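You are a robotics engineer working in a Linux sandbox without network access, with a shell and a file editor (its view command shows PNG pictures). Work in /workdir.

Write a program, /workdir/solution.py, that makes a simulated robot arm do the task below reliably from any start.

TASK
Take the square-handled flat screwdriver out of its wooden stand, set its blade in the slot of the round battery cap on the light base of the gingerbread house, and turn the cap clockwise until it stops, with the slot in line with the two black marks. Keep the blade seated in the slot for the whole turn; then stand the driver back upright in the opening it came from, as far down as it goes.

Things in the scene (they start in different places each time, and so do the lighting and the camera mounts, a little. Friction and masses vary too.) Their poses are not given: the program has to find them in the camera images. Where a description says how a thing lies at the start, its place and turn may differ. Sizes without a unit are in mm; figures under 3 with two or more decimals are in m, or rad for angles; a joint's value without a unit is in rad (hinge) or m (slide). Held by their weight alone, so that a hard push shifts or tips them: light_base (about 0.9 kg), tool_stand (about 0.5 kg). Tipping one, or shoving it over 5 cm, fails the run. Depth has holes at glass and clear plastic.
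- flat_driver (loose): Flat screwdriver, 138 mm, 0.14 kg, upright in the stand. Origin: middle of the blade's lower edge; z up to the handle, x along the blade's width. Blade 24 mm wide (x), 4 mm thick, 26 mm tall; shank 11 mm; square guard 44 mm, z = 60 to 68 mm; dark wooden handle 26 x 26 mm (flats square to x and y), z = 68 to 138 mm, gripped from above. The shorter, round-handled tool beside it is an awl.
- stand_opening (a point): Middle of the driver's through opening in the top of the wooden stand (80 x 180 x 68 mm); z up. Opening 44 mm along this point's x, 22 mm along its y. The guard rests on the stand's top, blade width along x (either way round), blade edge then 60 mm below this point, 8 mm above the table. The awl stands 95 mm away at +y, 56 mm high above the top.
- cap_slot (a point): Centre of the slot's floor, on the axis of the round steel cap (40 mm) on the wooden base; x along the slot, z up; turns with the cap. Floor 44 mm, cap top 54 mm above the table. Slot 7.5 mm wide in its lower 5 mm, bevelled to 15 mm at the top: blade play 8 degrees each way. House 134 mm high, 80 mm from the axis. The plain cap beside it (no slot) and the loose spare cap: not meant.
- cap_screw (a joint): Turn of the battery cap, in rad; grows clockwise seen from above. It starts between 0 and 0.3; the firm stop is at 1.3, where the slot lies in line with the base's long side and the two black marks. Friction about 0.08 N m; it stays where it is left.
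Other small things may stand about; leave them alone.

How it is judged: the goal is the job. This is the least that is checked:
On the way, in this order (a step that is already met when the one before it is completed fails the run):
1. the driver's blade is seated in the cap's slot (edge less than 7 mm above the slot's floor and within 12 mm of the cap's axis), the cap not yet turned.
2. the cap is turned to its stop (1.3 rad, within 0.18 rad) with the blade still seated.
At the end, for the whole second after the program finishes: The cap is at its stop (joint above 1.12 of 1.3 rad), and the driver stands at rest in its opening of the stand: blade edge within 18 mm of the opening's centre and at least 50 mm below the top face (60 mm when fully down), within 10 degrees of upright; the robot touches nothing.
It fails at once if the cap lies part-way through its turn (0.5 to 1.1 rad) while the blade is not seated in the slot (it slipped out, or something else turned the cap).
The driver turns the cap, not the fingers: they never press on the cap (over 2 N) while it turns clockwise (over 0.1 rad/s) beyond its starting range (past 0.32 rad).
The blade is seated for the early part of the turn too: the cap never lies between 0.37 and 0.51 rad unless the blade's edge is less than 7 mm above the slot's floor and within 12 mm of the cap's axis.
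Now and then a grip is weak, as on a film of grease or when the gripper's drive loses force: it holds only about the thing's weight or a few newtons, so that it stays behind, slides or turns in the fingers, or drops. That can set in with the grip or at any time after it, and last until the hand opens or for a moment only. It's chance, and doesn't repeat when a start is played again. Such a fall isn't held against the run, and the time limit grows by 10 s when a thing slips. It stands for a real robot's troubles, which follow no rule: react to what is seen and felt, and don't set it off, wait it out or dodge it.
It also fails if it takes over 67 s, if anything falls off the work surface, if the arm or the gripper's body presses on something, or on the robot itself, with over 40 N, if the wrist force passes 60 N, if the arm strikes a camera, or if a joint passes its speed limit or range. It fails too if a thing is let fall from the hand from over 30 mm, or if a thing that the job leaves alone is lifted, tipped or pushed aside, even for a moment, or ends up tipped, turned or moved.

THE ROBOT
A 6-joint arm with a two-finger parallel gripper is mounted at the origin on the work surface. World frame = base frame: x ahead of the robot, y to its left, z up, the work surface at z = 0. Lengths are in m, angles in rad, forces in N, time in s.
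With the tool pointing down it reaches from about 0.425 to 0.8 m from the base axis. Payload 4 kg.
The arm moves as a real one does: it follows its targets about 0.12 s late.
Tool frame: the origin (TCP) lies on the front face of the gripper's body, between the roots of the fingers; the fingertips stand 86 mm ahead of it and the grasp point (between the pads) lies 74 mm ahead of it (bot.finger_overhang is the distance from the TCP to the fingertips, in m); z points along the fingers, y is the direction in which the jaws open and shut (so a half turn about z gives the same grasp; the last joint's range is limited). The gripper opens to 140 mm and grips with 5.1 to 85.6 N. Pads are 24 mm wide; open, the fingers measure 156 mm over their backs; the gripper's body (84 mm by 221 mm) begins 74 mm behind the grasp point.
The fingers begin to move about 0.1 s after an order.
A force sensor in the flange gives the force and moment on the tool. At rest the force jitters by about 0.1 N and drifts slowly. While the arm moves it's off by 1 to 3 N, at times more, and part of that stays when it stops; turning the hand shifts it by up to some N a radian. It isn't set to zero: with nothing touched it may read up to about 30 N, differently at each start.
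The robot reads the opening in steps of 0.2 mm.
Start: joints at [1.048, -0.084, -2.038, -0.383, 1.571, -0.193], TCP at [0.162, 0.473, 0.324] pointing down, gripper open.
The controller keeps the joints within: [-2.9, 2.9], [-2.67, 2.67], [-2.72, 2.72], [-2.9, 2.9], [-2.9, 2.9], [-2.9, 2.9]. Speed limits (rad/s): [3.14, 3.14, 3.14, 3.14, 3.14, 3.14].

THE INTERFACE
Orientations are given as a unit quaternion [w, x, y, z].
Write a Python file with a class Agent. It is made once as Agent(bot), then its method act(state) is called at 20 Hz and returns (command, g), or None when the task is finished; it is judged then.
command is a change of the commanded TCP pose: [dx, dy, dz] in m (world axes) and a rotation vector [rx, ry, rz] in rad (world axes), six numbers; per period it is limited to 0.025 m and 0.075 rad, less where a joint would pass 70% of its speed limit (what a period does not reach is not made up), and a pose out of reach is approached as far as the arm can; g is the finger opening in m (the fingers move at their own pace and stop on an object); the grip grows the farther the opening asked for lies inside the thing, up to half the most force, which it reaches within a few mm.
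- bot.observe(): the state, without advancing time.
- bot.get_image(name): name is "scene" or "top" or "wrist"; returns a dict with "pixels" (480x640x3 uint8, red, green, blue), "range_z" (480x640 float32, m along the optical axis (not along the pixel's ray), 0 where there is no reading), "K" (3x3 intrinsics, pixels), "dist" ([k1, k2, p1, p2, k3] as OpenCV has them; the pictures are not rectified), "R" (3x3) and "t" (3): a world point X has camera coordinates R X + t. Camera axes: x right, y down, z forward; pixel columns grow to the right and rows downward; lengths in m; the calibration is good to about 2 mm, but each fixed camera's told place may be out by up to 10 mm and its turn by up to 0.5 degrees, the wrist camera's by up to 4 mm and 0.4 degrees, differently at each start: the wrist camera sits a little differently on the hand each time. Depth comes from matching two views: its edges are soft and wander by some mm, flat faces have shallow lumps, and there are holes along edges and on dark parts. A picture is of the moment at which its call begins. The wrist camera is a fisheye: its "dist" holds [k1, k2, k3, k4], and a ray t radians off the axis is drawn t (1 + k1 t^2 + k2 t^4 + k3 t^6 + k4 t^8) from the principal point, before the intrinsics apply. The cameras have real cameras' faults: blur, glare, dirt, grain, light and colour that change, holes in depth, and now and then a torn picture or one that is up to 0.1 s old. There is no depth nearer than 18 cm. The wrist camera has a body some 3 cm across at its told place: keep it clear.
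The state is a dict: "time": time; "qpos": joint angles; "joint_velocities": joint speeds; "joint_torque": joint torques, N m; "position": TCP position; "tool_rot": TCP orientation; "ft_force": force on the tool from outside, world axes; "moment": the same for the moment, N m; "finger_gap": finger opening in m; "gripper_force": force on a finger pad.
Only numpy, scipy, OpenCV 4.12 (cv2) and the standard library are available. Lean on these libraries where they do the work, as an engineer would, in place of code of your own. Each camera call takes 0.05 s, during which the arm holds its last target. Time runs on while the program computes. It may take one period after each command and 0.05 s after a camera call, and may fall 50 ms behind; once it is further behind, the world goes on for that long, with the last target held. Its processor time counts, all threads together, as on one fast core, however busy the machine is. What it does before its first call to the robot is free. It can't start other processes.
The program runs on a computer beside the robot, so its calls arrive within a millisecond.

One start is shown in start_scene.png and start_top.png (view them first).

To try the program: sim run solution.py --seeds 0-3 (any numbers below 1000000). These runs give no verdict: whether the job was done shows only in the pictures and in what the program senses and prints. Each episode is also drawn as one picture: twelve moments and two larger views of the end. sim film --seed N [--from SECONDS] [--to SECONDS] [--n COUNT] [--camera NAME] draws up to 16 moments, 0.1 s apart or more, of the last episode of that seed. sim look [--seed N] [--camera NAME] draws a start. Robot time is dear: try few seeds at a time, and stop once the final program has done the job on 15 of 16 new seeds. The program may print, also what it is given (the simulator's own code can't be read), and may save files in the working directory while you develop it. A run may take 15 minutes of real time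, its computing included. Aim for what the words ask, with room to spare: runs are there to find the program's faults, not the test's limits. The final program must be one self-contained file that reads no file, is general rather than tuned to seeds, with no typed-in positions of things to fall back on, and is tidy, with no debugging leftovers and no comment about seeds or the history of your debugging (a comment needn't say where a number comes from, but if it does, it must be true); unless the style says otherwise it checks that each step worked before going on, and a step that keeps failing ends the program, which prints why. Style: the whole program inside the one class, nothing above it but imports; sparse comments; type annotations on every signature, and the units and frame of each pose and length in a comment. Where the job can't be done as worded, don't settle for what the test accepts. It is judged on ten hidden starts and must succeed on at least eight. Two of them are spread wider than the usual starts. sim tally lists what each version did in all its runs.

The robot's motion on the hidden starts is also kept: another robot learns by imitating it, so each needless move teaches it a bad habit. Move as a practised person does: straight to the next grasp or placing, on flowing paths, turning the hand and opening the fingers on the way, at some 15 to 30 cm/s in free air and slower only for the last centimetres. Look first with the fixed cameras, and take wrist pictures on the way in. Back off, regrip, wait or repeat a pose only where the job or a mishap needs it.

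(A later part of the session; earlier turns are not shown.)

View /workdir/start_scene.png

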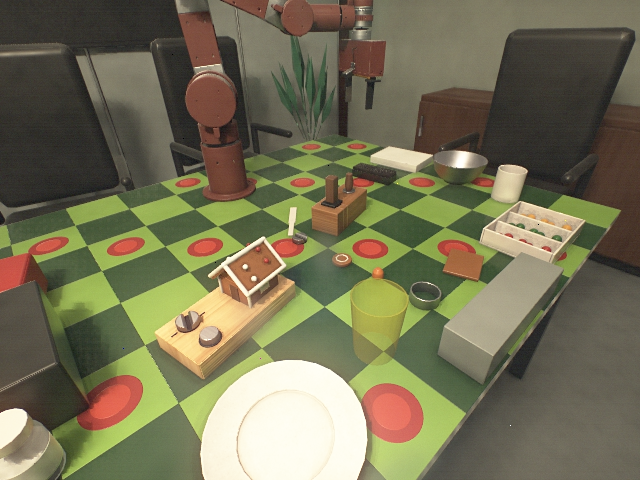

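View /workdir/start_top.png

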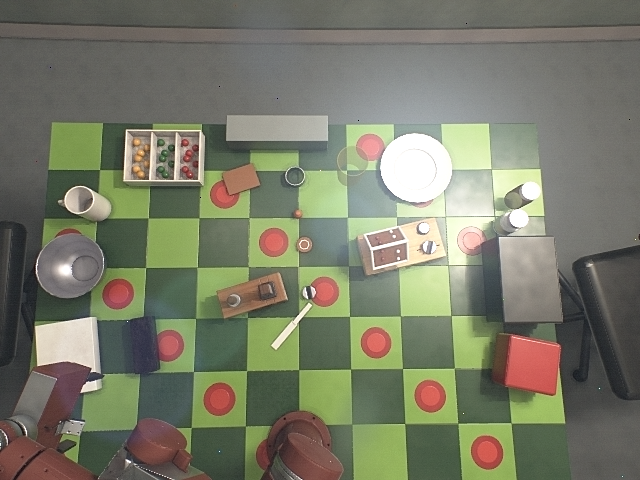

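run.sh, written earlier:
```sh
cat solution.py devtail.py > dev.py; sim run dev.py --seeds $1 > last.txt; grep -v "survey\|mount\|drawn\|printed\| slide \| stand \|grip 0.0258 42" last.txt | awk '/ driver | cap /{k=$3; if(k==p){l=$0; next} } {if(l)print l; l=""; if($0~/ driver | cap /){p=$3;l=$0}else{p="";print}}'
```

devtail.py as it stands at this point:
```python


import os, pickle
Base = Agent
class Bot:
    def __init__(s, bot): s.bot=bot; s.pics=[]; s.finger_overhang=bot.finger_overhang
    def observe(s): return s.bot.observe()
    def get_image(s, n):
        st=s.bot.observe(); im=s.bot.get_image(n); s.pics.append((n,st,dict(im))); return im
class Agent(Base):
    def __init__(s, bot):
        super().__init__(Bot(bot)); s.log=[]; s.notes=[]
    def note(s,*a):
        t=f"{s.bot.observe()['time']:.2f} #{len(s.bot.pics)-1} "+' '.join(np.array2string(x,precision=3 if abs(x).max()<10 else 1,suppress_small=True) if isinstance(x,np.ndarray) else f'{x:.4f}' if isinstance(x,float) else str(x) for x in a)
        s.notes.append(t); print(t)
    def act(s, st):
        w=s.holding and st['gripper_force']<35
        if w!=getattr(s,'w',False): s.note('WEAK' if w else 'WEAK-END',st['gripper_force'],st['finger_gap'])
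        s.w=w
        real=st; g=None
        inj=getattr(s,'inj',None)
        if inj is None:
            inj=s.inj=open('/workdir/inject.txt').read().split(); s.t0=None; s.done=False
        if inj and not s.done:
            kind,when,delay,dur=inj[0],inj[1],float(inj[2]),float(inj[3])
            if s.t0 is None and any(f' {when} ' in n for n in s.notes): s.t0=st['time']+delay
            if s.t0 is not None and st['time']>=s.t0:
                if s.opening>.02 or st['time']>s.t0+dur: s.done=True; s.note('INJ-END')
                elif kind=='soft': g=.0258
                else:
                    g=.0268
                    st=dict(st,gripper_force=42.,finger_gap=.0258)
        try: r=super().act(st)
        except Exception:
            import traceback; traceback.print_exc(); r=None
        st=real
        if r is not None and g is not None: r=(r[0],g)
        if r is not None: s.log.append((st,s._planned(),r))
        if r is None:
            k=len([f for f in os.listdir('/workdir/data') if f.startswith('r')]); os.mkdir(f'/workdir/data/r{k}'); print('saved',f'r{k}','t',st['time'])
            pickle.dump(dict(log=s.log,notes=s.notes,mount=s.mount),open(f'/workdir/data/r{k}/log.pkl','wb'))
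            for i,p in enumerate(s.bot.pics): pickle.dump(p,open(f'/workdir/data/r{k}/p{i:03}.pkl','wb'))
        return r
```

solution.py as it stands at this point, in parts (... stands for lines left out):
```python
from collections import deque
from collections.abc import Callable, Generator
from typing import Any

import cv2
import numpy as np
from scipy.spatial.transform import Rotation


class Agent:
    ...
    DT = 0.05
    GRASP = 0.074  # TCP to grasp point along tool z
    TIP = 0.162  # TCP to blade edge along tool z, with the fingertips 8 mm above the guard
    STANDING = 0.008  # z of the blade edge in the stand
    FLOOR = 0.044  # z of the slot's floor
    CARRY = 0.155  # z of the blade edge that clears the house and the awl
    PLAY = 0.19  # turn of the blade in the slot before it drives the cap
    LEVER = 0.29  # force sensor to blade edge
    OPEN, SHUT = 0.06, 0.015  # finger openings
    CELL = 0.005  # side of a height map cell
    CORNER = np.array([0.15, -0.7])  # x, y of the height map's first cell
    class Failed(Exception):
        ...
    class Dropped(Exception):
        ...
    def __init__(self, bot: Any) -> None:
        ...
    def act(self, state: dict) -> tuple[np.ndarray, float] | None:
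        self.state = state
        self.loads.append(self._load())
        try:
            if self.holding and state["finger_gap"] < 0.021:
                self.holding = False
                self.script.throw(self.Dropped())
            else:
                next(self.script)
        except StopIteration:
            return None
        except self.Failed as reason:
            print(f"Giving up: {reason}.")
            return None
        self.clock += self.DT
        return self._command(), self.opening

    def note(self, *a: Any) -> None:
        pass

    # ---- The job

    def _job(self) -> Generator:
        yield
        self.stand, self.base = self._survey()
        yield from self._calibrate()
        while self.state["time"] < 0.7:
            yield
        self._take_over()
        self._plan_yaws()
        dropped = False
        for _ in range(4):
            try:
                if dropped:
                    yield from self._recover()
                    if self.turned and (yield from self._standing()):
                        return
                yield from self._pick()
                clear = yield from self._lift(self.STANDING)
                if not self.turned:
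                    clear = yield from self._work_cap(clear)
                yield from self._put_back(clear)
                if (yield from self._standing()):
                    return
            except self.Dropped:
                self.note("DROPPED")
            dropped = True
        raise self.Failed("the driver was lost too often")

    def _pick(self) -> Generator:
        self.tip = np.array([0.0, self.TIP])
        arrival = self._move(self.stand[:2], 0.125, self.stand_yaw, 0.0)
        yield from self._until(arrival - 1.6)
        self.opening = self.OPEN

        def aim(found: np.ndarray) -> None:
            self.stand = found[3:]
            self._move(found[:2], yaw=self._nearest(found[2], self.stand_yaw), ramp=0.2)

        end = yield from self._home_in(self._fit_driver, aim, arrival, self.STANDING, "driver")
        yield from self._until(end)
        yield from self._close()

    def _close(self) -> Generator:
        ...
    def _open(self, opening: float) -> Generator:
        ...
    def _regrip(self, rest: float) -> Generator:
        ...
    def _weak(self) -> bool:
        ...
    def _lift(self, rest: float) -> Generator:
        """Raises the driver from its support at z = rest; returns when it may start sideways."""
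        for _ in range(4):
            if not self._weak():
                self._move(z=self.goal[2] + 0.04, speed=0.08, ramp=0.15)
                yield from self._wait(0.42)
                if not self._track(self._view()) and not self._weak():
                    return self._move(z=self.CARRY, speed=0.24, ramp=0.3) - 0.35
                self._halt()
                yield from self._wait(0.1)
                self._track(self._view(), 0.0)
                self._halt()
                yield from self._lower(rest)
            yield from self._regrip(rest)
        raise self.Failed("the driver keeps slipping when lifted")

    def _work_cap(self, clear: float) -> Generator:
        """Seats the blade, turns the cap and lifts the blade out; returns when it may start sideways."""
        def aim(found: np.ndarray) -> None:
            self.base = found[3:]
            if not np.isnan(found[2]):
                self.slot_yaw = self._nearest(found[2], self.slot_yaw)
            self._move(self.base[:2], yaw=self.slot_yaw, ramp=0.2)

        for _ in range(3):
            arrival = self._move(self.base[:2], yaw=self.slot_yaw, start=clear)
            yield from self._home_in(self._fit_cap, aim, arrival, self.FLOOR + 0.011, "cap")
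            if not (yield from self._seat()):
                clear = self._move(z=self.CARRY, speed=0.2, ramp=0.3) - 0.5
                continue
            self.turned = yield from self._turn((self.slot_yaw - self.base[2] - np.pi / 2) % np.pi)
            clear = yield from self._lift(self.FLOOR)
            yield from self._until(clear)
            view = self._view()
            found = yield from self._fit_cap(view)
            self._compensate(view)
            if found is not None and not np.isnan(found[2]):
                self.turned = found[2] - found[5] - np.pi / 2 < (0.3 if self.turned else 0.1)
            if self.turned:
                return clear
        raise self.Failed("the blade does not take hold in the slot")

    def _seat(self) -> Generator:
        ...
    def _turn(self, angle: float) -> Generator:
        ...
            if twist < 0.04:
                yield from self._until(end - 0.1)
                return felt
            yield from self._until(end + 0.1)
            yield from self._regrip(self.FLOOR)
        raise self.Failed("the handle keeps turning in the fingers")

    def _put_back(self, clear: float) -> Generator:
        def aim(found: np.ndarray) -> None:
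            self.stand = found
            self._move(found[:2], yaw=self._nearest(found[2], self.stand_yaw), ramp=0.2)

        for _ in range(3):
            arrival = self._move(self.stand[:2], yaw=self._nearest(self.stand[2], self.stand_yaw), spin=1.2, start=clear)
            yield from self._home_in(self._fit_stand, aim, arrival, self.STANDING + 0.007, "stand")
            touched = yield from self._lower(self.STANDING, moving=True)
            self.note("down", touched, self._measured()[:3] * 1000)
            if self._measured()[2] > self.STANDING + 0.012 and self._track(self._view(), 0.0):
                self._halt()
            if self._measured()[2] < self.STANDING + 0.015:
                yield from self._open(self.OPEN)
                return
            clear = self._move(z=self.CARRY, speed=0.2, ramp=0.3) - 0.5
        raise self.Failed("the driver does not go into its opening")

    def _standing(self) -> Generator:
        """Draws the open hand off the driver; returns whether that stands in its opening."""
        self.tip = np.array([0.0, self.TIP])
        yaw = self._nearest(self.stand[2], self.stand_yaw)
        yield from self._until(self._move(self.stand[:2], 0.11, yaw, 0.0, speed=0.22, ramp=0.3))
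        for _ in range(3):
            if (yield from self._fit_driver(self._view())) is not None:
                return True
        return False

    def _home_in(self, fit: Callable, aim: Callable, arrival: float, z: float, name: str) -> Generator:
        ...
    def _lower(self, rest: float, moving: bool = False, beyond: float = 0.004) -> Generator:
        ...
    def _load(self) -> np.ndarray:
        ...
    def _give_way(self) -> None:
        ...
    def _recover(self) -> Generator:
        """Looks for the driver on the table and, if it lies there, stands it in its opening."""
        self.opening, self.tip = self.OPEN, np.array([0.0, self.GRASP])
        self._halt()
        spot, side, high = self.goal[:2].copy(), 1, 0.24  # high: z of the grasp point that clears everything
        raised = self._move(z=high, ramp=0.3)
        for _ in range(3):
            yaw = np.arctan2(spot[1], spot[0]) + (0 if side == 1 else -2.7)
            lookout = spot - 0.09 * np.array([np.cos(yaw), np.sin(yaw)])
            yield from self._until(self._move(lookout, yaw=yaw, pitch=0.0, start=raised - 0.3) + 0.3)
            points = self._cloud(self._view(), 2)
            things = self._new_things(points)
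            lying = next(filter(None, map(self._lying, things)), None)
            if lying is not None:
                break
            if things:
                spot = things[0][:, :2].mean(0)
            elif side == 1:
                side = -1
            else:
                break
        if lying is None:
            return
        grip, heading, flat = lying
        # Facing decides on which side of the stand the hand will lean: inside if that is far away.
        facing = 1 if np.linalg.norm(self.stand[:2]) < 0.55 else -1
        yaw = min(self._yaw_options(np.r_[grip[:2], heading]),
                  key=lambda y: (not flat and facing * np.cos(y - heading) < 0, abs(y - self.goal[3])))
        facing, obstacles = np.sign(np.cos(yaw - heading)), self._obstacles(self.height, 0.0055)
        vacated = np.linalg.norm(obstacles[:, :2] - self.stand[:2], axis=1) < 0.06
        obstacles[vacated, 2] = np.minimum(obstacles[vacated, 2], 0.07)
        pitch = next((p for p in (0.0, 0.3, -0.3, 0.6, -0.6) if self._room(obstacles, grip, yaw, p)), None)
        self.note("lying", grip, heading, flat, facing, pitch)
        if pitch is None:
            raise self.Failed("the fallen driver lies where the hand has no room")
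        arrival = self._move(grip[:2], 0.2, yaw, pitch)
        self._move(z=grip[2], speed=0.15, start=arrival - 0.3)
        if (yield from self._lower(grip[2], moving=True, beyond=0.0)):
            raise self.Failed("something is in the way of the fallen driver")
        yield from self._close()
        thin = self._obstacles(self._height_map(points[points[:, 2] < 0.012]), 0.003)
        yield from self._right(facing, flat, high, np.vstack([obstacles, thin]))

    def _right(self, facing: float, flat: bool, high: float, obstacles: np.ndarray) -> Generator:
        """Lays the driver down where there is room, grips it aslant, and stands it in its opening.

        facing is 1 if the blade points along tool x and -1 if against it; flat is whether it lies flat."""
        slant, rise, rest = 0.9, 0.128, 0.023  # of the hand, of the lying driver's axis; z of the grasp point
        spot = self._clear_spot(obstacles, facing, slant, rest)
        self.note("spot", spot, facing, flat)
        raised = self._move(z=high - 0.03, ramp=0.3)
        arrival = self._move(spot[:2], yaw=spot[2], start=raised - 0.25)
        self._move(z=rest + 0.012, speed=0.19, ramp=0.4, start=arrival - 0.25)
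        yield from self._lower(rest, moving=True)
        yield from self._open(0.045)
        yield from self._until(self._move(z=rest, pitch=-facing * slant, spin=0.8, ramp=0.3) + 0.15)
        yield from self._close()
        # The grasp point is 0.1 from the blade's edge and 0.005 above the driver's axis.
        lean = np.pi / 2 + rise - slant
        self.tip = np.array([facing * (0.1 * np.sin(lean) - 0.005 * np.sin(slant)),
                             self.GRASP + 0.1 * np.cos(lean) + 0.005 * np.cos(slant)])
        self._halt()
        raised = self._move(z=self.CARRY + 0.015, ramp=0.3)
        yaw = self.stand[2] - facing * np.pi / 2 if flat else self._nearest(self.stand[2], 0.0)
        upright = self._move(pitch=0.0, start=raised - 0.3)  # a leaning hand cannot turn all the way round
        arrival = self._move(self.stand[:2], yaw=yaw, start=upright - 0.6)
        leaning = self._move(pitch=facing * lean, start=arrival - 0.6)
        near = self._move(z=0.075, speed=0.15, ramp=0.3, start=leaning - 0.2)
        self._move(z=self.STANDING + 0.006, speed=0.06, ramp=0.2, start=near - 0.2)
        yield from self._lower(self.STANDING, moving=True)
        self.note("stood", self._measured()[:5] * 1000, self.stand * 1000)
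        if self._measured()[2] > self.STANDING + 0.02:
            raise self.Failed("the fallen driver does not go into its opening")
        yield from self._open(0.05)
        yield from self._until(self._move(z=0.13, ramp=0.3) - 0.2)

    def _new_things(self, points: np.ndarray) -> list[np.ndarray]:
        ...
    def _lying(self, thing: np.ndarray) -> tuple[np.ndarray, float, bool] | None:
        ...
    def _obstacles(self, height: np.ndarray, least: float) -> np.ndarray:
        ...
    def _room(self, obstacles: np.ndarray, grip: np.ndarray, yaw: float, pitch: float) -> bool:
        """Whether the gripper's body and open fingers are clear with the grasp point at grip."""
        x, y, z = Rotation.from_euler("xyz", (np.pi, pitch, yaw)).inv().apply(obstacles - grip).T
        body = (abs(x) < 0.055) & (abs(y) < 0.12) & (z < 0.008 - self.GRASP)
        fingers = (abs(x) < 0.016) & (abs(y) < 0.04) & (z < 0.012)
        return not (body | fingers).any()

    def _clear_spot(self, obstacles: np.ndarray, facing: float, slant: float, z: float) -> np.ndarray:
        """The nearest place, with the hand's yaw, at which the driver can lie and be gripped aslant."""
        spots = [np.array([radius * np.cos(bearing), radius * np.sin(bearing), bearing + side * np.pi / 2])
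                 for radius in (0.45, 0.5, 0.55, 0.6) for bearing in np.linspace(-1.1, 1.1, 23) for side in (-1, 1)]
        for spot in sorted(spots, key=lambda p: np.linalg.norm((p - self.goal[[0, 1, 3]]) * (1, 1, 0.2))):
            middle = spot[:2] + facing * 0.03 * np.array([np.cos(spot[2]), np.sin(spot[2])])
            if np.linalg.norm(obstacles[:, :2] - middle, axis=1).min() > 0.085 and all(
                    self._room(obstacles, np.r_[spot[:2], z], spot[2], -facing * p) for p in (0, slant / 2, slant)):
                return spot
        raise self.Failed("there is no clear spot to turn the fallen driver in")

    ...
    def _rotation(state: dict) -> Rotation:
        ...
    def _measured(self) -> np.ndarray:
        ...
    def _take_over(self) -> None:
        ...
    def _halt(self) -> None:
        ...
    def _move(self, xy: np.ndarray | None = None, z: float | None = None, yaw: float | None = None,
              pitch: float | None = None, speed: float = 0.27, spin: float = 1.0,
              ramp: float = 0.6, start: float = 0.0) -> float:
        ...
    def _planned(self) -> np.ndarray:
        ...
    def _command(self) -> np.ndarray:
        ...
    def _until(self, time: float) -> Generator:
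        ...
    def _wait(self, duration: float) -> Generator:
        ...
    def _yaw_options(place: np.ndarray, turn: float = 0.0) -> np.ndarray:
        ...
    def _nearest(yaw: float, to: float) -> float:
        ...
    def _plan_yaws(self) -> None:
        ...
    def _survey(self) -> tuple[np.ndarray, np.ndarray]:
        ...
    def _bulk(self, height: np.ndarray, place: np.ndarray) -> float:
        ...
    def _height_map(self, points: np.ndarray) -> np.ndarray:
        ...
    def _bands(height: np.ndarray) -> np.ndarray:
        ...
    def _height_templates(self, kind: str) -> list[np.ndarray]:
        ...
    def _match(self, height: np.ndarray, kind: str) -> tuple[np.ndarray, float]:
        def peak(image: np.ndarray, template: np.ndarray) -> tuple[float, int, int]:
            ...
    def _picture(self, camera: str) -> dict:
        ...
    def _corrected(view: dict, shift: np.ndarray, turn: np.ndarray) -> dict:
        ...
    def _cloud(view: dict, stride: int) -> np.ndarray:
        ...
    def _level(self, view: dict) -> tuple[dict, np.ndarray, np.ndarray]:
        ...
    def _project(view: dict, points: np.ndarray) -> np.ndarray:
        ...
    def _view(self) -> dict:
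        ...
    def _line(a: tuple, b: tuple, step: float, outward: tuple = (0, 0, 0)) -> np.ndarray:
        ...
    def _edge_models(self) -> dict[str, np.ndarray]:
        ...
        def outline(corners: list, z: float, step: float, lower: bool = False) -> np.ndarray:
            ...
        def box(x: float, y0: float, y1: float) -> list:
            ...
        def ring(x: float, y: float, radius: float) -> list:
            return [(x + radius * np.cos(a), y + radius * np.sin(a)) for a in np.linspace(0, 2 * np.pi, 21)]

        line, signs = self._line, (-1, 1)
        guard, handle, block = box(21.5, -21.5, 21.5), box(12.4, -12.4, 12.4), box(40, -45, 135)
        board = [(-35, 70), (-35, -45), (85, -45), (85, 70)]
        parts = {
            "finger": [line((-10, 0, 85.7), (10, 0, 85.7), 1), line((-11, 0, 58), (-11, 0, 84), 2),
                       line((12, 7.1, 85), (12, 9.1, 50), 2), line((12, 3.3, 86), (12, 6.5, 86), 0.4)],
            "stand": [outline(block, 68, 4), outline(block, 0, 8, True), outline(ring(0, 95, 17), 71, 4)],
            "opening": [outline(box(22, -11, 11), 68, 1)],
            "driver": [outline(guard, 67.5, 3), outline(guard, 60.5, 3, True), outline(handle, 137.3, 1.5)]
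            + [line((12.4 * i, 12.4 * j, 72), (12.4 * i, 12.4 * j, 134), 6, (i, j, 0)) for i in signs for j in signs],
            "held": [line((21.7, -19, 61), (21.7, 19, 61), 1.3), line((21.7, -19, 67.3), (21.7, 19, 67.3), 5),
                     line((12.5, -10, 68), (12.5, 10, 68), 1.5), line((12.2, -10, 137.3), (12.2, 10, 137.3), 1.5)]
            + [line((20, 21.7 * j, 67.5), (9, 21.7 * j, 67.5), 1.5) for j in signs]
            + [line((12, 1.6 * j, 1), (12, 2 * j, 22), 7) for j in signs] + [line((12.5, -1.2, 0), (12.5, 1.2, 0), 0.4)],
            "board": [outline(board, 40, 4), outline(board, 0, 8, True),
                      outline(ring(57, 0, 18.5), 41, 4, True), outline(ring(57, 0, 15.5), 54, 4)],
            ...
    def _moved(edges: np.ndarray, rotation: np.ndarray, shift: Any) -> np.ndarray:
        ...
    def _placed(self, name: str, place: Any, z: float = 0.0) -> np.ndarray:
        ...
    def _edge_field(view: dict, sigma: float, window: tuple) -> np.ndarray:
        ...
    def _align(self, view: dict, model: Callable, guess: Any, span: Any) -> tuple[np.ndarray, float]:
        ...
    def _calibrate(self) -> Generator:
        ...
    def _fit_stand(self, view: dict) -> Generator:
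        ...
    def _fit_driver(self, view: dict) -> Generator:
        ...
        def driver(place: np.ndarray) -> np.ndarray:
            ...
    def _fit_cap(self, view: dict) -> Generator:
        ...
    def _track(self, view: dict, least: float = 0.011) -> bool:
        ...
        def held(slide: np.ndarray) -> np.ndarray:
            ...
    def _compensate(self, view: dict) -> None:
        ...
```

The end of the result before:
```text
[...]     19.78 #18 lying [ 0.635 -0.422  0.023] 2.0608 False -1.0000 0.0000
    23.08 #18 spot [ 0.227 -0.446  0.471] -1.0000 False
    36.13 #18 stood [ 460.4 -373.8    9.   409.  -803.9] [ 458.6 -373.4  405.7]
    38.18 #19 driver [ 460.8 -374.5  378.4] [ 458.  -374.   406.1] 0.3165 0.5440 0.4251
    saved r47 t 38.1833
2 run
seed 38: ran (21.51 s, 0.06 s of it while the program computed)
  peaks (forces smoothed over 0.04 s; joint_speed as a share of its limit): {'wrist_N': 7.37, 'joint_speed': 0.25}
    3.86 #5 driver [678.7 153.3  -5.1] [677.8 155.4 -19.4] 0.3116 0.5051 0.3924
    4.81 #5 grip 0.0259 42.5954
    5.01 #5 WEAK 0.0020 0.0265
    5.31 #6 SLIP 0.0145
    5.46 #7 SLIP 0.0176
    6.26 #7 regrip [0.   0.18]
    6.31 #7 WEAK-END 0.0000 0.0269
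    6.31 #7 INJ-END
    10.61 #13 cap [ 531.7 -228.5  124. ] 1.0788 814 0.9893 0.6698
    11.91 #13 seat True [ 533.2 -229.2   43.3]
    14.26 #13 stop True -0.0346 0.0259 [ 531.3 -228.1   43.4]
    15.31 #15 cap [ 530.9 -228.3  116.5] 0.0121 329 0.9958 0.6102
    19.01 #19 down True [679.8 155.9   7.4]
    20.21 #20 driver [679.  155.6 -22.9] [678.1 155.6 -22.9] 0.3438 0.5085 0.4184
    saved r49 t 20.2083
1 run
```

```bash
cd /workdir && python - <<'E'
s=open('solution.py').read()
def rep(a,b):
    global s
    assert s.count(a)==1,a
    s=s.replace(a,b)
rep('''        self._halt()
        spot, side, high = self.goal[:2].copy(), 1, 0.24  # high: z of the grasp point that clears everything
''','''        self._halt()
        spot, side, high = self.goal[:2].copy(), 1, 0.24  # high: z of the grasp point that clears everything
        if np.linalg.norm(spot - self.stand[:2]) < 0.03 and (yield from self._standing()):
            return
        self.tip = np.array([0.0, self.GRASP])
''')
rep('''        self.opening, self.tip = self.OPEN, np.array([0.0, self.GRASP])
''','''        self.opening = self.OPEN
''')
open('solution.py','w').write(s)
s=open('devtail.py').read()
rep("                elif kind=='soft': g=.0258\n","""                elif kind=='soft': g=.0258
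                elif kind=='limp':
                    s.g=getattr(s,'g',.0262)+(.0006 if st['gripper_force']>2 else 0); g=s.g
                elif kind=='miss': g=.04; st=dict(st,gripper_force=42.,finger_gap=.0258 if st['time']<s.t0+.15 else .015)
""")
open('devtail.py','w').write(s)
E
echo "limp seat 1.0 9" > inject.txt && bash run.sh 39-39; echo "miss grip 0.1 0.5" > inject.txt && bash run.sh 40-40
```

```text
seed 39: ran (21.37 s, 0.07 s of it while the program computed)
  peaks (forces smoothed over 0.04 s; joint_speed as a share of its limit): {'wrist_N': 6.87, 'joint_speed': 0.5}
    4.27 #5 driver [ 471.  -168.  -331.5] [ 469.6 -169.8 -280.7] 0.2749 0.5274 0.4671
    7.97 #10 cap [ 516.9   75.8 -203.9] 1.2295 808 0.9966 0.6596
    9.12 #10 seat True [517.7  75.9  44.9]
    10.32 #10 WEAK 1.8169 0.0265
    12.07 #10 stop False -0.1170 0.0282 [516.6  75.4  44.8]
    12.52 #10 regrip [0.    0.162]
    12.57 #10 WEAK-END 0.0000 0.0304
    12.57 #10 INJ-END
    14.42 #10 stop True -0.0303 0.0258 [515.6  75.7  44.5]
    15.47 #12 cap [ 513.4   75.8 -215.9] -0.0018 194 0.9948 0.6027
    18.87 #16 down True [ 470.7 -169.4    8.6]
    20.07 #17 driver [ 470.9 -170.1 -279.1] [ 469.5 -169.2 -287.7] 0.2779 0.5457 0.4697
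    saved r50 t 20.0667
1 run
seed 40: ran (23.48 s, 0.08 s of it while the program computed)
  peaks (forces smoothed over 0.04 s; joint_speed as a share of its limit): {'wrist_N': 11.64, 'joint_speed': 0.53}
    4.48 #5 driver [ 505.3 -210.  -164.5] [ 503.5 -207.1 -173.4] 0.2652 0.4945 0.5160
    5.63 #5 WEAK 13.5025 0.0259
    5.73 #5 DROPPED
    5.78 #5 WEAK-END 0.0000 0.0368
    5.78 #5 INJ-END
    8.18 #9 driver [ 501.7 -208.5 -149. ] [ 503.7 -207.  -170.9] 0.2600 0.4836 0.4990
    12.43 #15 cap [ 524.3  196.3 -448.5] 1.2877 726 0.9979 0.6765
    13.68 #15 seat True [526.2 196.5  44.8]
    16.18 #15 stop True -0.0120 0.0258 [524.8 196.1  44.9]
    17.23 #17 cap [ 524.3  196.5 -460.6] 0.0079 165 0.9963 0.6293
    20.98 #21 down True [ 505.9 -207.5    8.9]
    22.18 #22 driver [ 505.5 -207.5 -168. ] [ 503.7 -207.2 -168. ] 0.2936 0.5321 0.5115
    saved r51 t 22.1833
1 run
```

```bash
cd /workdir && : > inject.txt && cp solution.py noted.py && python - <<'E'
import re
s=open('solution.py').read()
def rep(a,b):
    global s
    assert s.count(a)==1,a
    s=s.replace(a,b)
rep('''    def note(self, *a: Any) -> None:
        pass

''','')
rep('''                self.note("DROPPED")
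''','''                pass
''')
s=re.sub(r'(?m)^ *self\.note\(.*\n','',s)
rep('''            touched = yield from self._lower(self.STANDING, moving=True)
''','''            yield from self._lower(self.STANDING, moving=True)
''')
rep('''        except StopIteration:
            return None
''','''        except StopIteration:
            print("Done: the cap is at its stop and the driver stands in its opening.")
            return None
''')
rep('''        dropped = False
        for _ in range(4):
            try:
                if dropped:
                    yield from self._recover()''','''        for attempt in range(4):
            with suppress(self.Dropped):
                if attempt:
                    yield from self._recover()''')
rep('''            except self.Dropped:
                pass
            dropped = True
''','')
rep('''from typing import Any
''','''from contextlib import suppress
from typing import Any
''')
rep('''            arrival = self._move(self.stand[:2], yaw=self._nearest(self.stand[2], self.stand_yaw), spin=1.2, start=clear)
''','''            yaw = self._nearest(self.stand[2], self.stand_yaw)
            arrival = self._move(self.stand[:2], yaw=yaw, spin=1.2, start=clear)
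''')
rep('''            + [line((12, 1.6 * j, 1), (12, 2 * j, 22), 7) for j in signs] + [line((12.5, -1.2, 0), (12.5, 1.2, 0), 0.4)],
''','''            + [line((12, 1.6 * j, 1), (12, 2 * j, 22), 7) for j in signs]
            + [line((12.5, -1.2, 0), (12.5, 1.2, 0), 0.4)],
''')
rep('''    def _clear_spot(self, obstacles''','''    def _clear_spot(self, obstacles''')
open('solution.py','w').write(s)
E
awk 'length>120{print FILENAME": "FNR}' solution.py; python -m pyflakes solution.py 2>&1 | head; sed -n 1,130p solution.py; grep -n "note\|seed" solution.py
```

```text
from collections import deque
from collections.abc import Callable, Generator
from contextlib import suppress
from typing import Any

import cv2
import numpy as np
from scipy.spatial.transform import Rotation


class Agent:
    """Takes the flat driver from its stand, turns the battery cap to its stop and puts the driver back.

    Units are m, rad, N and s, and the frame is the world's, unless a comment says otherwise.
    A place is [x, y, yaw]. A pose is [x, y, z, yaw, pitch, tip_x, tip_z]: where the blade's edge is (or
    would be, with an empty hand), how the hand is turned, and where that edge lies in the tool frame.
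    Edges are rows of [point, tangent, outward normal or zeros]. Steps are generators that yield once a period.
    """

    DT = 0.05
    GRASP = 0.074  # TCP to grasp point along tool z
    TIP = 0.162  # TCP to blade edge along tool z, with the fingertips 8 mm above the guard
    STANDING = 0.008  # z of the blade edge in the stand
    FLOOR = 0.044  # z of the slot's floor
    CARRY = 0.155  # z of the blade edge that clears the house and the awl
    PLAY = 0.19  # turn of the blade in the slot before it drives the cap
    LEVER = 0.29  # force sensor to blade edge
    OPEN, SHUT = 0.06, 0.015  # finger openings
    CELL = 0.005  # side of a height map cell
    CORNER = np.array([0.15, -0.7])  # x, y of the height map's first cell

    class Failed(Exception):
        """A step keeps failing."""

    class Dropped(Exception):
        """The driver has left the fingers."""

    def __init__(self, bot: Any) -> None:
        cv2.setNumThreads(1)
        self.bot = bot
        self.edges = self._edge_models()
        self.templates = {kind: self._height_templates(kind) for kind in ("stand", "base")}
        self.lens: tuple | None = None  # told rotation and position of the wrist camera in the tool frame
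        self.mount = np.zeros(6)  # wrist camera correction: shift and rotation vector, tool frame
        self.stand, self.base = np.zeros(3), np.zeros(3)
        self.stand_yaw = self.slot_yaw = 0.0
        self.holding = self.turned = False
        self.tip = np.array([0.0, self.TIP])  # the pose's point: x and z in the tool frame
        self.height = np.zeros(0)
        self.state: dict = {}
        self.free_load = np.zeros(4)
        self.loads: deque = deque(maxlen=20)
        self.clock = 0.0  # stands still during camera calls, as the arm's target does
        self.moves: list = []
        self.goal = np.zeros(7)
        self.sent: tuple | None = None  # commanded TCP position and rotation
        self.opening = 0.14
        self.script = self._job()

    def act(self, state: dict) -> tuple[np.ndarray, float] | None:
        self.state = state
        self.loads.append(self._load())
        try:
            if self.holding and state["finger_gap"] < 0.021:
                self.holding = False
                self.script.throw(self.Dropped())
            else:
                next(self.script)
        except StopIteration:
            print("Done: the cap is at its stop and the driver stands in its opening.")
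            return None
        except self.Failed as reason:
            print(f"Giving up: {reason}.")
            return None
        self.clock += self.DT
        return self._command(), self.opening

    # ---- The job

    def _job(self) -> Generator:
        yield
        self.stand, self.base = self._survey()
        yield from self._calibrate()
        while self.state["time"] < 0.7:
            yield
        self._take_over()
        self._plan_yaws()
        for attempt in range(4):
            with suppress(self.Dropped):
                if attempt:
                    yield from self._recover()
                    if self.turned and (yield from self._standing()):
                        return
                yield from self._pick()
                clear = yield from self._lift(self.STANDING)
                if not self.turned:
                    clear = yield from self._work_cap(clear)
                yield from self._put_back(clear)
                if (yield from self._standing()):
                    return
        raise self.Failed("the driver was lost too often")

    def _pick(self) -> Generator:
        self.tip = np.array([0.0, self.TIP])
        arrival = self._move(self.stand[:2], 0.125, self.stand_yaw, 0.0)
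        yield from self._until(arrival - 1.6)
        self.opening = self.OPEN

        def aim(found: np.ndarray) -> None:
            self.stand = found[3:]
            self._move(found[:2], yaw=self._nearest(found[2], self.stand_yaw), ramp=0.2)

        end = yield from self._home_in(self._fit_driver, aim, arrival, self.STANDING, "driver")
        yield from self._until(end)
        yield from self._close()

    def _close(self) -> Generator:
        self.opening, self.free_load = self.SHUT, self.loads[-1]
        deadline, gap = self.clock + 1.0, np.inf
        while self.clock < deadline and (self.state["gripper_force"] < 1 or gap - self.state["finger_gap"] > 0.0005):
            gap = self.state["finger_gap"]
            yield
        if not 0.022 < self.state["finger_gap"] < 0.036:
            raise self.Dropped
        self.holding = True

    def _open(self, opening: float) -> Generator:
        self.holding, self.opening = False, opening
        deadline = self.clock + 1.0
        while self.clock < deadline and self.state["finger_gap"] < min(opening - 0.002, 0.04):
```

```bash
cd /workdir && python - <<'E'
s=open('solution.py').read()
def rep(a,b):
    global s
    assert s.count(a)==1,a
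    s=s.replace(a,b)
rep(s[s.index("    A place is [x, y, yaw]."):s.index("    class Failed")],'''    A place is [x, y, yaw]. A pose is [x, y, z, yaw, pitch, tip_x, tip_z]: where the working point is, how
    the hand is turned, and where that point lies in the tool frame. It is the blade's edge (or where that
    would be, with an empty hand), except in picking up a fallen driver, when it is the grasp point.
    Edges are rows of [point, tangent, outward normal or zeros]. Steps are generators that yield once a period.
    """

    DT = 0.05  # s, control period
    GRASP = 0.074  # m along tool z, TCP to grasp point
    TIP = 0.162  # m along tool z, TCP to blade edge, with the fingertips 8 mm above the guard
    LEVER = 0.29  # m along tool z, force sensor to blade edge
    STANDING = 0.008  # m, world z of the blade edge in the stand
    FLOOR = 0.044  # m, world z of the slot's floor
    CARRY = 0.155  # m, world z of the blade edge that clears the house and the awl
    PLAY = 0.19  # rad, turn of the blade in the slot before it drives the cap
    OPEN, SHUT = 0.06, 0.015  # m, finger openings
    CELL = 0.005  # m, side of a height map cell
    CORNER = np.array([0.15, -0.7])  # m, world x and y of the height map's first cell

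''')
rep('''        self.stand, self.base = np.zeros(3), np.zeros(3)
        self.stand_yaw = self.slot_yaw = 0.0
''','''        self.stand, self.base = np.zeros(3), np.zeros(3)  # places of the stand's opening and of the cap's axis
        self.stand_yaw = self.slot_yaw = 0.0  # the hand's yaws there
''')
rep("# the pose's point: x and z in the tool frame","# the working point: x and z in the tool frame")
rep("        self.height = np.zeros(0)\n","        self.height = np.zeros(0)  # height map of the start\n")
rep("        self.free_load = np.zeros(4)\n","        self.free_load = np.zeros(4)  # the load with nothing touched\n")
rep("        self.moves: list = []\n        self.goal = np.zeros(7)\n","        self.moves: list = []  # start, duration, ramp time and change of pose\n        self.goal = np.zeros(7)  # the pose at the end of all moves\n")
rep('''        while self.state["time"] < 0.7:
''','''        while self.state["time"] < 0.7:  # the arm settles on its target
''')
rep('''    def _pick(self) -> Generator:
''','''    def _pick(self) -> Generator:
        """Grips the driver that stands in its opening."""
''')
rep('''    def _put_back(self, clear: float) -> Generator:
''','''    def _put_back(self, clear: float) -> Generator:
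        """Carries the driver to its opening, starting at the clock time clear, and sets it down there."""
''')
rep('''"""Raises the driver from its support at z = rest; returns when it may start sideways."""''','''"""Raises the driver from its support at z = rest; returns the clock time for starting sideways."""''')
rep('''"""Seats the blade, turns the cap and lifts the blade out; returns when it may start sideways."""''','''"""Seats the blade, turns the cap and lifts the blade out; returns the clock time for starting sideways."""''')
open('solution.py','w').write(s)
E
sed -n 130,440p solution.py; python -c "
import ast
t=ast.parse(open('solution.py').read())
for n in ast.walk(t):
    if isinstance(n,ast.FunctionDef):
        if n.returns is None or any(a.annotation is None and a.arg!='self' for a in n.args.args): print('unannotated',n.name)
print([type(n).__name__ for n in t.body])"; awk 'length>120{print FILENAME": "FNR}' solution.py
```

```text
        self.holding, self.opening = False, opening
        deadline = self.clock + 1.0
        while self.clock < deadline and self.state["finger_gap"] < min(opening - 0.002, 0.04):
            yield

    def _regrip(self, rest: float) -> Generator:
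        """Renews the grip on the driver resting at z = rest; the fingers stay close enough to keep it upright."""
        yield from self._open(0.034)
        self.tip[1] = self.TIP
        yield from self._until(self._move(z=rest, speed=0.1, ramp=0.15) + 0.1)
        yield from self._close()

    def _weak(self) -> bool:
        return self.state["gripper_force"] < 20

    def _lift(self, rest: float) -> Generator:
        """Raises the driver from its support at z = rest; returns the clock time for starting sideways."""
        for _ in range(4):
            if not self._weak():
                self._move(z=self.goal[2] + 0.04, speed=0.08, ramp=0.15)
                yield from self._wait(0.42)
                if not self._track(self._view()) and not self._weak():
                    return self._move(z=self.CARRY, speed=0.24, ramp=0.3) - 0.35
                self._halt()
                yield from self._wait(0.1)
                self._track(self._view(), 0.0)
                self._halt()
                yield from self._lower(rest)
            yield from self._regrip(rest)
        raise self.Failed("the driver keeps slipping when lifted")

    def _work_cap(self, clear: float) -> Generator:
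        """Seats the blade, turns the cap and lifts the blade out; returns the clock time for starting sideways."""
        def aim(found: np.ndarray) -> None:
            self.base = found[3:]
            if not np.isnan(found[2]):
                self.slot_yaw = self._nearest(found[2], self.slot_yaw)
            self._move(self.base[:2], yaw=self.slot_yaw, ramp=0.2)

        for _ in range(3):
            arrival = self._move(self.base[:2], yaw=self.slot_yaw, start=clear)
            yield from self._home_in(self._fit_cap, aim, arrival, self.FLOOR + 0.011, "cap")
            if not (yield from self._seat()):
                clear = self._move(z=self.CARRY, speed=0.2, ramp=0.3) - 0.5
                continue
            self.turned = yield from self._turn((self.slot_yaw - self.base[2] - np.pi / 2) % np.pi)
            clear = yield from self._lift(self.FLOOR)
            yield from self._until(clear)
            view = self._view()
            found = yield from self._fit_cap(view)
            self._compensate(view)
            if found is not None and not np.isnan(found[2]):
                self.turned = found[2] - found[5] - np.pi / 2 < (0.3 if self.turned else 0.1)
            if self.turned:
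                return clear
        raise self.Failed("the blade does not take hold in the slot")

    def _seat(self) -> Generator:
        """Feels for the slot's floor; returns whether the blade stands on it, firmly held."""
        touched = yield from self._lower(self.FLOOR, moving=True)
        if self._measured()[2] > self.FLOOR + 0.003 and self._track(self._view(), 0.0):
            self._halt()
        above = self._measured()[2] - self.FLOOR
        if above > 0.008:
            return False
        if above > 0.003 or self.tip[1] > self.TIP + 0.02 or self._weak() or not touched:
            yield from self._regrip(self.FLOOR)
        return True

    def _turn(self, angle: float) -> Generator:
        """Turns the seated blade clockwise by about the angle; returns whether the stop was felt there."""
        stop = self.goal[3] - angle - self.PLAY
        for _ in range(4):
            begun, felt, torques = self.goal[3], False, []
            slow = self._move(yaw=min(stop + 0.08, begun), spin=0.8, ramp=0.3) - 0.2
            end = self._move(yaw=stop - 0.18, spin=0.2, ramp=0.15, start=slow) + 0.1
            while self.clock < end and not felt and self.state["finger_gap"] < 0.028:
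                yield
                self._give_way()
                yaw = self._measured()[3]
                torques.append((yaw, self.state["moment"][2]))
                # The sensor's offset drifts as the hand turns, so only a quick rise counts. Early on, the
                # rise has to exceed the cap's friction too.
                window, rise = (0.06, 0.07) if begun - yaw > 0.35 else (0.35, 0.18)
                felt = torques[-1][1] - min(t for y, t in torques if y < yaw + window) > rise and yaw < stop + 0.12
            self._halt()
            twist = np.arcsin(np.clip(self.state["finger_gap"] / 0.026 - 1, 0, 0.5))
            end = self._move(yaw=self.goal[3] + 0.5 * self.PLAY + twist, ramp=0.15)
            if twist < 0.04:
                yield from self._until(end - 0.1)
                return felt
            yield from self._until(end + 0.1)
            yield from self._regrip(self.FLOOR)
        raise self.Failed("the handle keeps turning in the fingers")

    def _put_back(self, clear: float) -> Generator:
        """Carries the driver to its opening, starting at the clock time clear, and sets it down there."""
        def aim(found: np.ndarray) -> None:
            self.stand = found
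            self._move(found[:2], yaw=self._nearest(found[2], self.stand_yaw), ramp=0.2)

        for _ in range(3):
            yaw = self._nearest(self.stand[2], self.stand_yaw)
            arrival = self._move(self.stand[:2], yaw=yaw, spin=1.2, start=clear)
            yield from self._home_in(self._fit_stand, aim, arrival, self.STANDING + 0.007, "stand")
            yield from self._lower(self.STANDING, moving=True)
            if self._measured()[2] > self.STANDING + 0.012 and self._track(self._view(), 0.0):
                self._halt()
            if self._measured()[2] < self.STANDING + 0.015:
                yield from self._open(self.OPEN)
                return
            clear = self._move(z=self.CARRY, speed=0.2, ramp=0.3) - 0.5
        raise self.Failed("the driver does not go into its opening")

    def _standing(self) -> Generator:
        """Draws the open hand off the driver; returns whether that stands in its opening."""
        self.tip = np.array([0.0, self.TIP])
        yaw = self._nearest(self.stand[2], self.stand_yaw)
        yield from self._until(self._move(self.stand[:2], 0.11, yaw, 0.0, speed=0.22, ramp=0.3))
        for _ in range(3):
            if (yield from self._fit_driver(self._view())) is not None:
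                return True
        return False

    def _home_in(self, fit: Callable, aim: Callable, arrival: float, z: float, name: str) -> Generator:
        """Takes wrist pictures on the way in, and starts down to z once two of them agree."""
        fits, end = [], None
        watch = self.clock + (0.9 if self.turned else 0.5)
        while self.clock < arrival - 0.7:
            if self.holding and watch < self.clock < arrival - 1.0:
                self._compensate(self._view())
                watch = self.clock + 0.9
            yield
        for _ in range(10):
            taken = self.clock
            view = self._view()
            found = yield from fit(view)
            if self.holding:
                yield
                self._compensate(view)
            if found is not None:
                agreeing = [f for f in fits if np.linalg.norm((f - found)[:2]) < 0.003
                            and (end is None or abs(f[2] - found[2]) < 0.1)]
                fits.append(found)
                if agreeing:
                    aim(found)
                    if end is not None:
                        return end
                    start = max(arrival - 0.3, self.clock)
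                    end = self._move(z=z, speed=0.19, ramp=0.4, start=start)
                    yield from self._until(start + 0.3)
            yield from self._until(taken + 0.25)
        raise self.Failed(f"the wrist camera does not find the {name}")

    def _lower(self, rest: float, moving: bool = False, beyond: float = 0.004) -> Generator:
        """Feels for the support expected at z = rest; returns whether it was touched."""
        if not moving:
            self._move(z=min(self.goal[2], rest + 0.003), speed=0.1, ramp=0.15)
        slow = max([self.clock] + [start + duration for start, duration, _, _ in self.moves]) - 0.15
        end = self._move(z=min(self.goal[2], rest) - beyond, speed=0.018, ramp=0.1, start=slow)
        while self.clock < end + 0.15:
            yield
            gentle = self.clock > slow + 0.3
            if gentle:
                self._give_way()
            elif moving:
                self.free_load = np.median(self.loads, axis=0)
            if self.loads[-1][0] - self.free_load[0] > (4 if gentle else 8):
                self._halt()
                return True
        return False

    def _load(self) -> np.ndarray:
        """Upward force and, in the tool frame, in which most of its offset is fixed, the moment."""
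        return np.r_[self.state["ft_force"][2], self._rotation(self.state).inv().apply(self.state["moment"])]

    def _give_way(self) -> None:
        """Yields to side loads on the blade, which the moment shows more finely than the force."""
        moment = self._rotation(self.state).apply((self.loads[-1] - self.free_load)[1:])
        force = np.array([-moment[1], moment[0]]) / self.LEVER
        size = np.linalg.norm(force) + 1e-9
        self.goal[:2] += force / size * np.clip(size - 0.5, 0, 5) * 0.0015 * self.DT

    # ---- After a drop

    def _recover(self) -> Generator:
        """Looks for the driver on the table and, if it lies there, stands it in its opening."""
        self.opening = self.OPEN
        self._halt()
        spot, side, high = self.goal[:2].copy(), 1, 0.24  # high: z of the grasp point that clears everything
        if np.linalg.norm(spot - self.stand[:2]) < 0.03 and (yield from self._standing()):
            return
        self.tip = np.array([0.0, self.GRASP])
        raised = self._move(z=high, ramp=0.3)
        for _ in range(3):
            yaw = np.arctan2(spot[1], spot[0]) + (0 if side == 1 else -2.7)
            lookout = spot - 0.09 * np.array([np.cos(yaw), np.sin(yaw)])
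            yield from self._until(self._move(lookout, yaw=yaw, pitch=0.0, start=raised - 0.3) + 0.3)
            points = self._cloud(self._view(), 2)
            things = self._new_things(points)
            lying = next(filter(None, map(self._lying, things)), None)
            if lying is not None:
                break
            if things:
                spot = things[0][:, :2].mean(0)
            elif side == 1:
                side = -1
            else:
                break
        if lying is None:
            return
        grip, heading, flat = lying
        # Facing decides on which side of the stand the hand will lean: inside if that is far away.
        facing = 1 if np.linalg.norm(self.stand[:2]) < 0.55 else -1
        yaw = min(self._yaw_options(np.r_[grip[:2], heading]),
                  key=lambda y: (not flat and facing * np.cos(y - heading) < 0, abs(y - self.goal[3])))
        facing, obstacles = np.sign(np.cos(yaw - heading)), self._obstacles(self.height, 0.0055)
        vacated = np.linalg.norm(obstacles[:, :2] - self.stand[:2], axis=1) < 0.06
        obstacles[vacated, 2] = np.minimum(obstacles[vacated, 2], 0.07)
        pitch = next((p for p in (0.0, 0.3, -0.3, 0.6, -0.6) if self._room(obstacles, grip, yaw, p)), None)
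        if pitch is None:
            raise self.Failed("the fallen driver lies where the hand has no room")
        arrival = self._move(grip[:2], 0.2, yaw, pitch)
        self._move(z=grip[2], speed=0.15, start=arrival - 0.3)
        if (yield from self._lower(grip[2], moving=True, beyond=0.0)):
            raise self.Failed("something is in the way of the fallen driver")
        yield from self._close()
        thin = self._obstacles(self._height_map(points[points[:, 2] < 0.012]), 0.003)
        yield from self._right(facing, flat, high, np.vstack([obstacles, thin]))

    def _right(self, facing: float, flat: bool, high: float, obstacles: np.ndarray) -> Generator:
        """Lays the driver down where there is room, grips it aslant, and stands it in its opening.

        facing is 1 if the blade points along tool x and -1 if against it; flat is whether it lies flat."""
        slant, rise, rest = 0.9, 0.128, 0.023  # of the hand, of the lying driver's axis; z of the grasp point
        spot = self._clear_spot(obstacles, facing, slant, rest)
        raised = self._move(z=high - 0.03, ramp=0.3)
        arrival = self._move(spot[:2], yaw=spot[2], start=raised - 0.25)
        self._move(z=rest + 0.012, speed=0.19, ramp=0.4, start=arrival - 0.25)
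        yield from self._lower(rest, moving=True)
        yield from self._open(0.045)
        yield from self._until(self._move(z=rest, pitch=-facing * slant, spin=0.8, ramp=0.3) + 0.15)
        yield from self._close()
        # The grasp point is 0.1 from the blade's edge and 0.005 above the driver's axis.
        lean = np.pi / 2 + rise - slant
        self.tip = np.array([facing * (0.1 * np.sin(lean) - 0.005 * np.sin(slant)),
                             self.GRASP + 0.1 * np.cos(lean) + 0.005 * np.cos(slant)])
        self._halt()
        raised = self._move(z=self.CARRY + 0.015, ramp=0.3)
        yaw = self.stand[2] - facing * np.pi / 2 if flat else self._nearest(self.stand[2], 0.0)
        upright = self._move(pitch=0.0, start=raised - 0.3)  # a leaning hand cannot turn all the way round
        arrival = self._move(self.stand[:2], yaw=yaw, start=upright - 0.6)
        leaning = self._move(pitch=facing * lean, start=arrival - 0.6)
        near = self._move(z=0.075, speed=0.15, ramp=0.3, start=leaning - 0.2)
        self._move(z=self.STANDING + 0.006, speed=0.06, ramp=0.2, start=near - 0.2)
        yield from self._lower(self.STANDING, moving=True)
        if self._measured()[2] > self.STANDING + 0.02:
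            raise self.Failed("the fallen driver does not go into its opening")
        yield from self._open(0.05)
        yield from self._until(self._move(z=0.13, ramp=0.3) - 0.2)

    def _new_things(self, points: np.ndarray) -> list[np.ndarray]:
        """The points of each low thing that the survey did not show, the largest first."""
        cells = np.clip(np.rint((points[:, :2] - self.CORNER) / self.CELL).astype(int), 0, (169, 279))
        before = np.maximum(cv2.dilate(self.height, np.ones((5, 5))), 0.003)[tuple(cells.T)]
        new = (points[:, 2] > before + 0.012) & (points[:, 2] < 0.1)
        changed = np.zeros(self.height.shape, np.uint8)
        changed[tuple(cells[new].T)] = 1
        count, labels = cv2.connectedComponents(cv2.dilate(changed, np.ones((2, 2))))
        things = [points[new & (labels[tuple(cells.T)] == label)] for label in range(1, count)]
        return sorted((thing for thing in things if len(thing) > 30), key=len, reverse=True)

    def _lying(self, thing: np.ndarray) -> tuple[np.ndarray, float, bool] | None:
        """If the points are the driver's: grasp point, heading from handle to blade, whether the blade is flat."""
        middle = thing[:, :2].mean(0)
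        along = np.linalg.svd(thing[:, :2] - middle, full_matrices=False)[2][0]
        guard = np.median((thing[thing[:, 2] > np.percentile(thing[:, 2], 99) - 0.005, :2] - middle) @ along)
        along, guard = along * np.sign(guard), abs(guard)
        s, t = ((thing[:, :2] - middle) @ np.array([along, (-along[1], along[0])]).T - (guard, 0)).T
        handle, blade = thing[abs(s + 0.036) < 0.015], t[s > 0.044]
        if not (0.06 < -s.min() < 0.09 and 0.05 < s.max() < 0.08 and np.ptp(t) < 0.07 and len(handle) > 30):
            return None
        top = np.percentile(handle[:, 2], 70)
        grip = handle[handle[:, 2] > top - 0.004, :2].mean(0)
        flat = np.ptp(np.percentile(blade, (10, 90))) > 0.014
        return np.r_[grip, top - 0.008], np.arctan2(along[1], along[0]), flat

    def _obstacles(self, height: np.ndarray, least: float) -> np.ndarray:
        """Top points of the things in a height map; broad ones count from a height of least."""
        sharp, smooth = cv2.medianBlur(height, 3), cv2.medianBlur(cv2.medianBlur(height, 5), 5)
        cells = np.argwhere((sharp > 2.7 * least) | (smooth > least))
        return np.c_[self.CORNER + self.CELL * cells, sharp[tuple(cells.T)]]

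    def _room(self, obstacles: np.ndarray, grip: np.ndarray, yaw: float, pitch: float) -> bool:
        """Whether the gripper's body and open fingers are clear with the grasp point at grip."""
        x, y, z = Rotation.from_euler("xyz", (np.pi, pitch, yaw)).inv().apply(obstacles - grip).T
        body = (abs(x) < 0.055) & (abs(y) < 0.12) & (z < 0.008 - self.GRASP)
        fingers = (abs(x) < 0.016) & (abs(y) < 0.04) & (z < 0.012)
        return not (body | fingers).any()

    def _clear_spot(self, obstacles: np.ndarray, facing: float, slant: float, z: float) -> np.ndarray:
        """The nearest place, with the hand's yaw, at which the driver can lie and be gripped aslant."""
        spots = [np.array([radius * np.cos(bearing), radius * np.sin(bearing), bearing + side * np.pi / 2])
                 for radius in (0.45, 0.5, 0.55, 0.6) for bearing in np.linspace(-1.1, 1.1, 23) for side in (-1, 1)]
        for spot in sorted(spots, key=lambda p: np.linalg.norm((p - self.goal[[0, 1, 3]]) * (1, 1, 0.2))):
            middle = spot[:2] + facing * 0.03 * np.array([np.cos(spot[2]), np.sin(spot[2])])
            if np.linalg.norm(obstacles[:, :2] - middle, axis=1).min() > 0.085 and all(
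                    self._room(obstacles, np.r_[spot[:2], z], spot[2], -facing * p) for p in (0, slant / 2, slant)):
                return spot
        raise self.Failed("there is no clear spot to turn the fallen driver in")

['ImportFrom', 'ImportFrom', 'ImportFrom', 'ImportFrom', 'Import', 'Import', 'ImportFrom', 'ClassDef']
```

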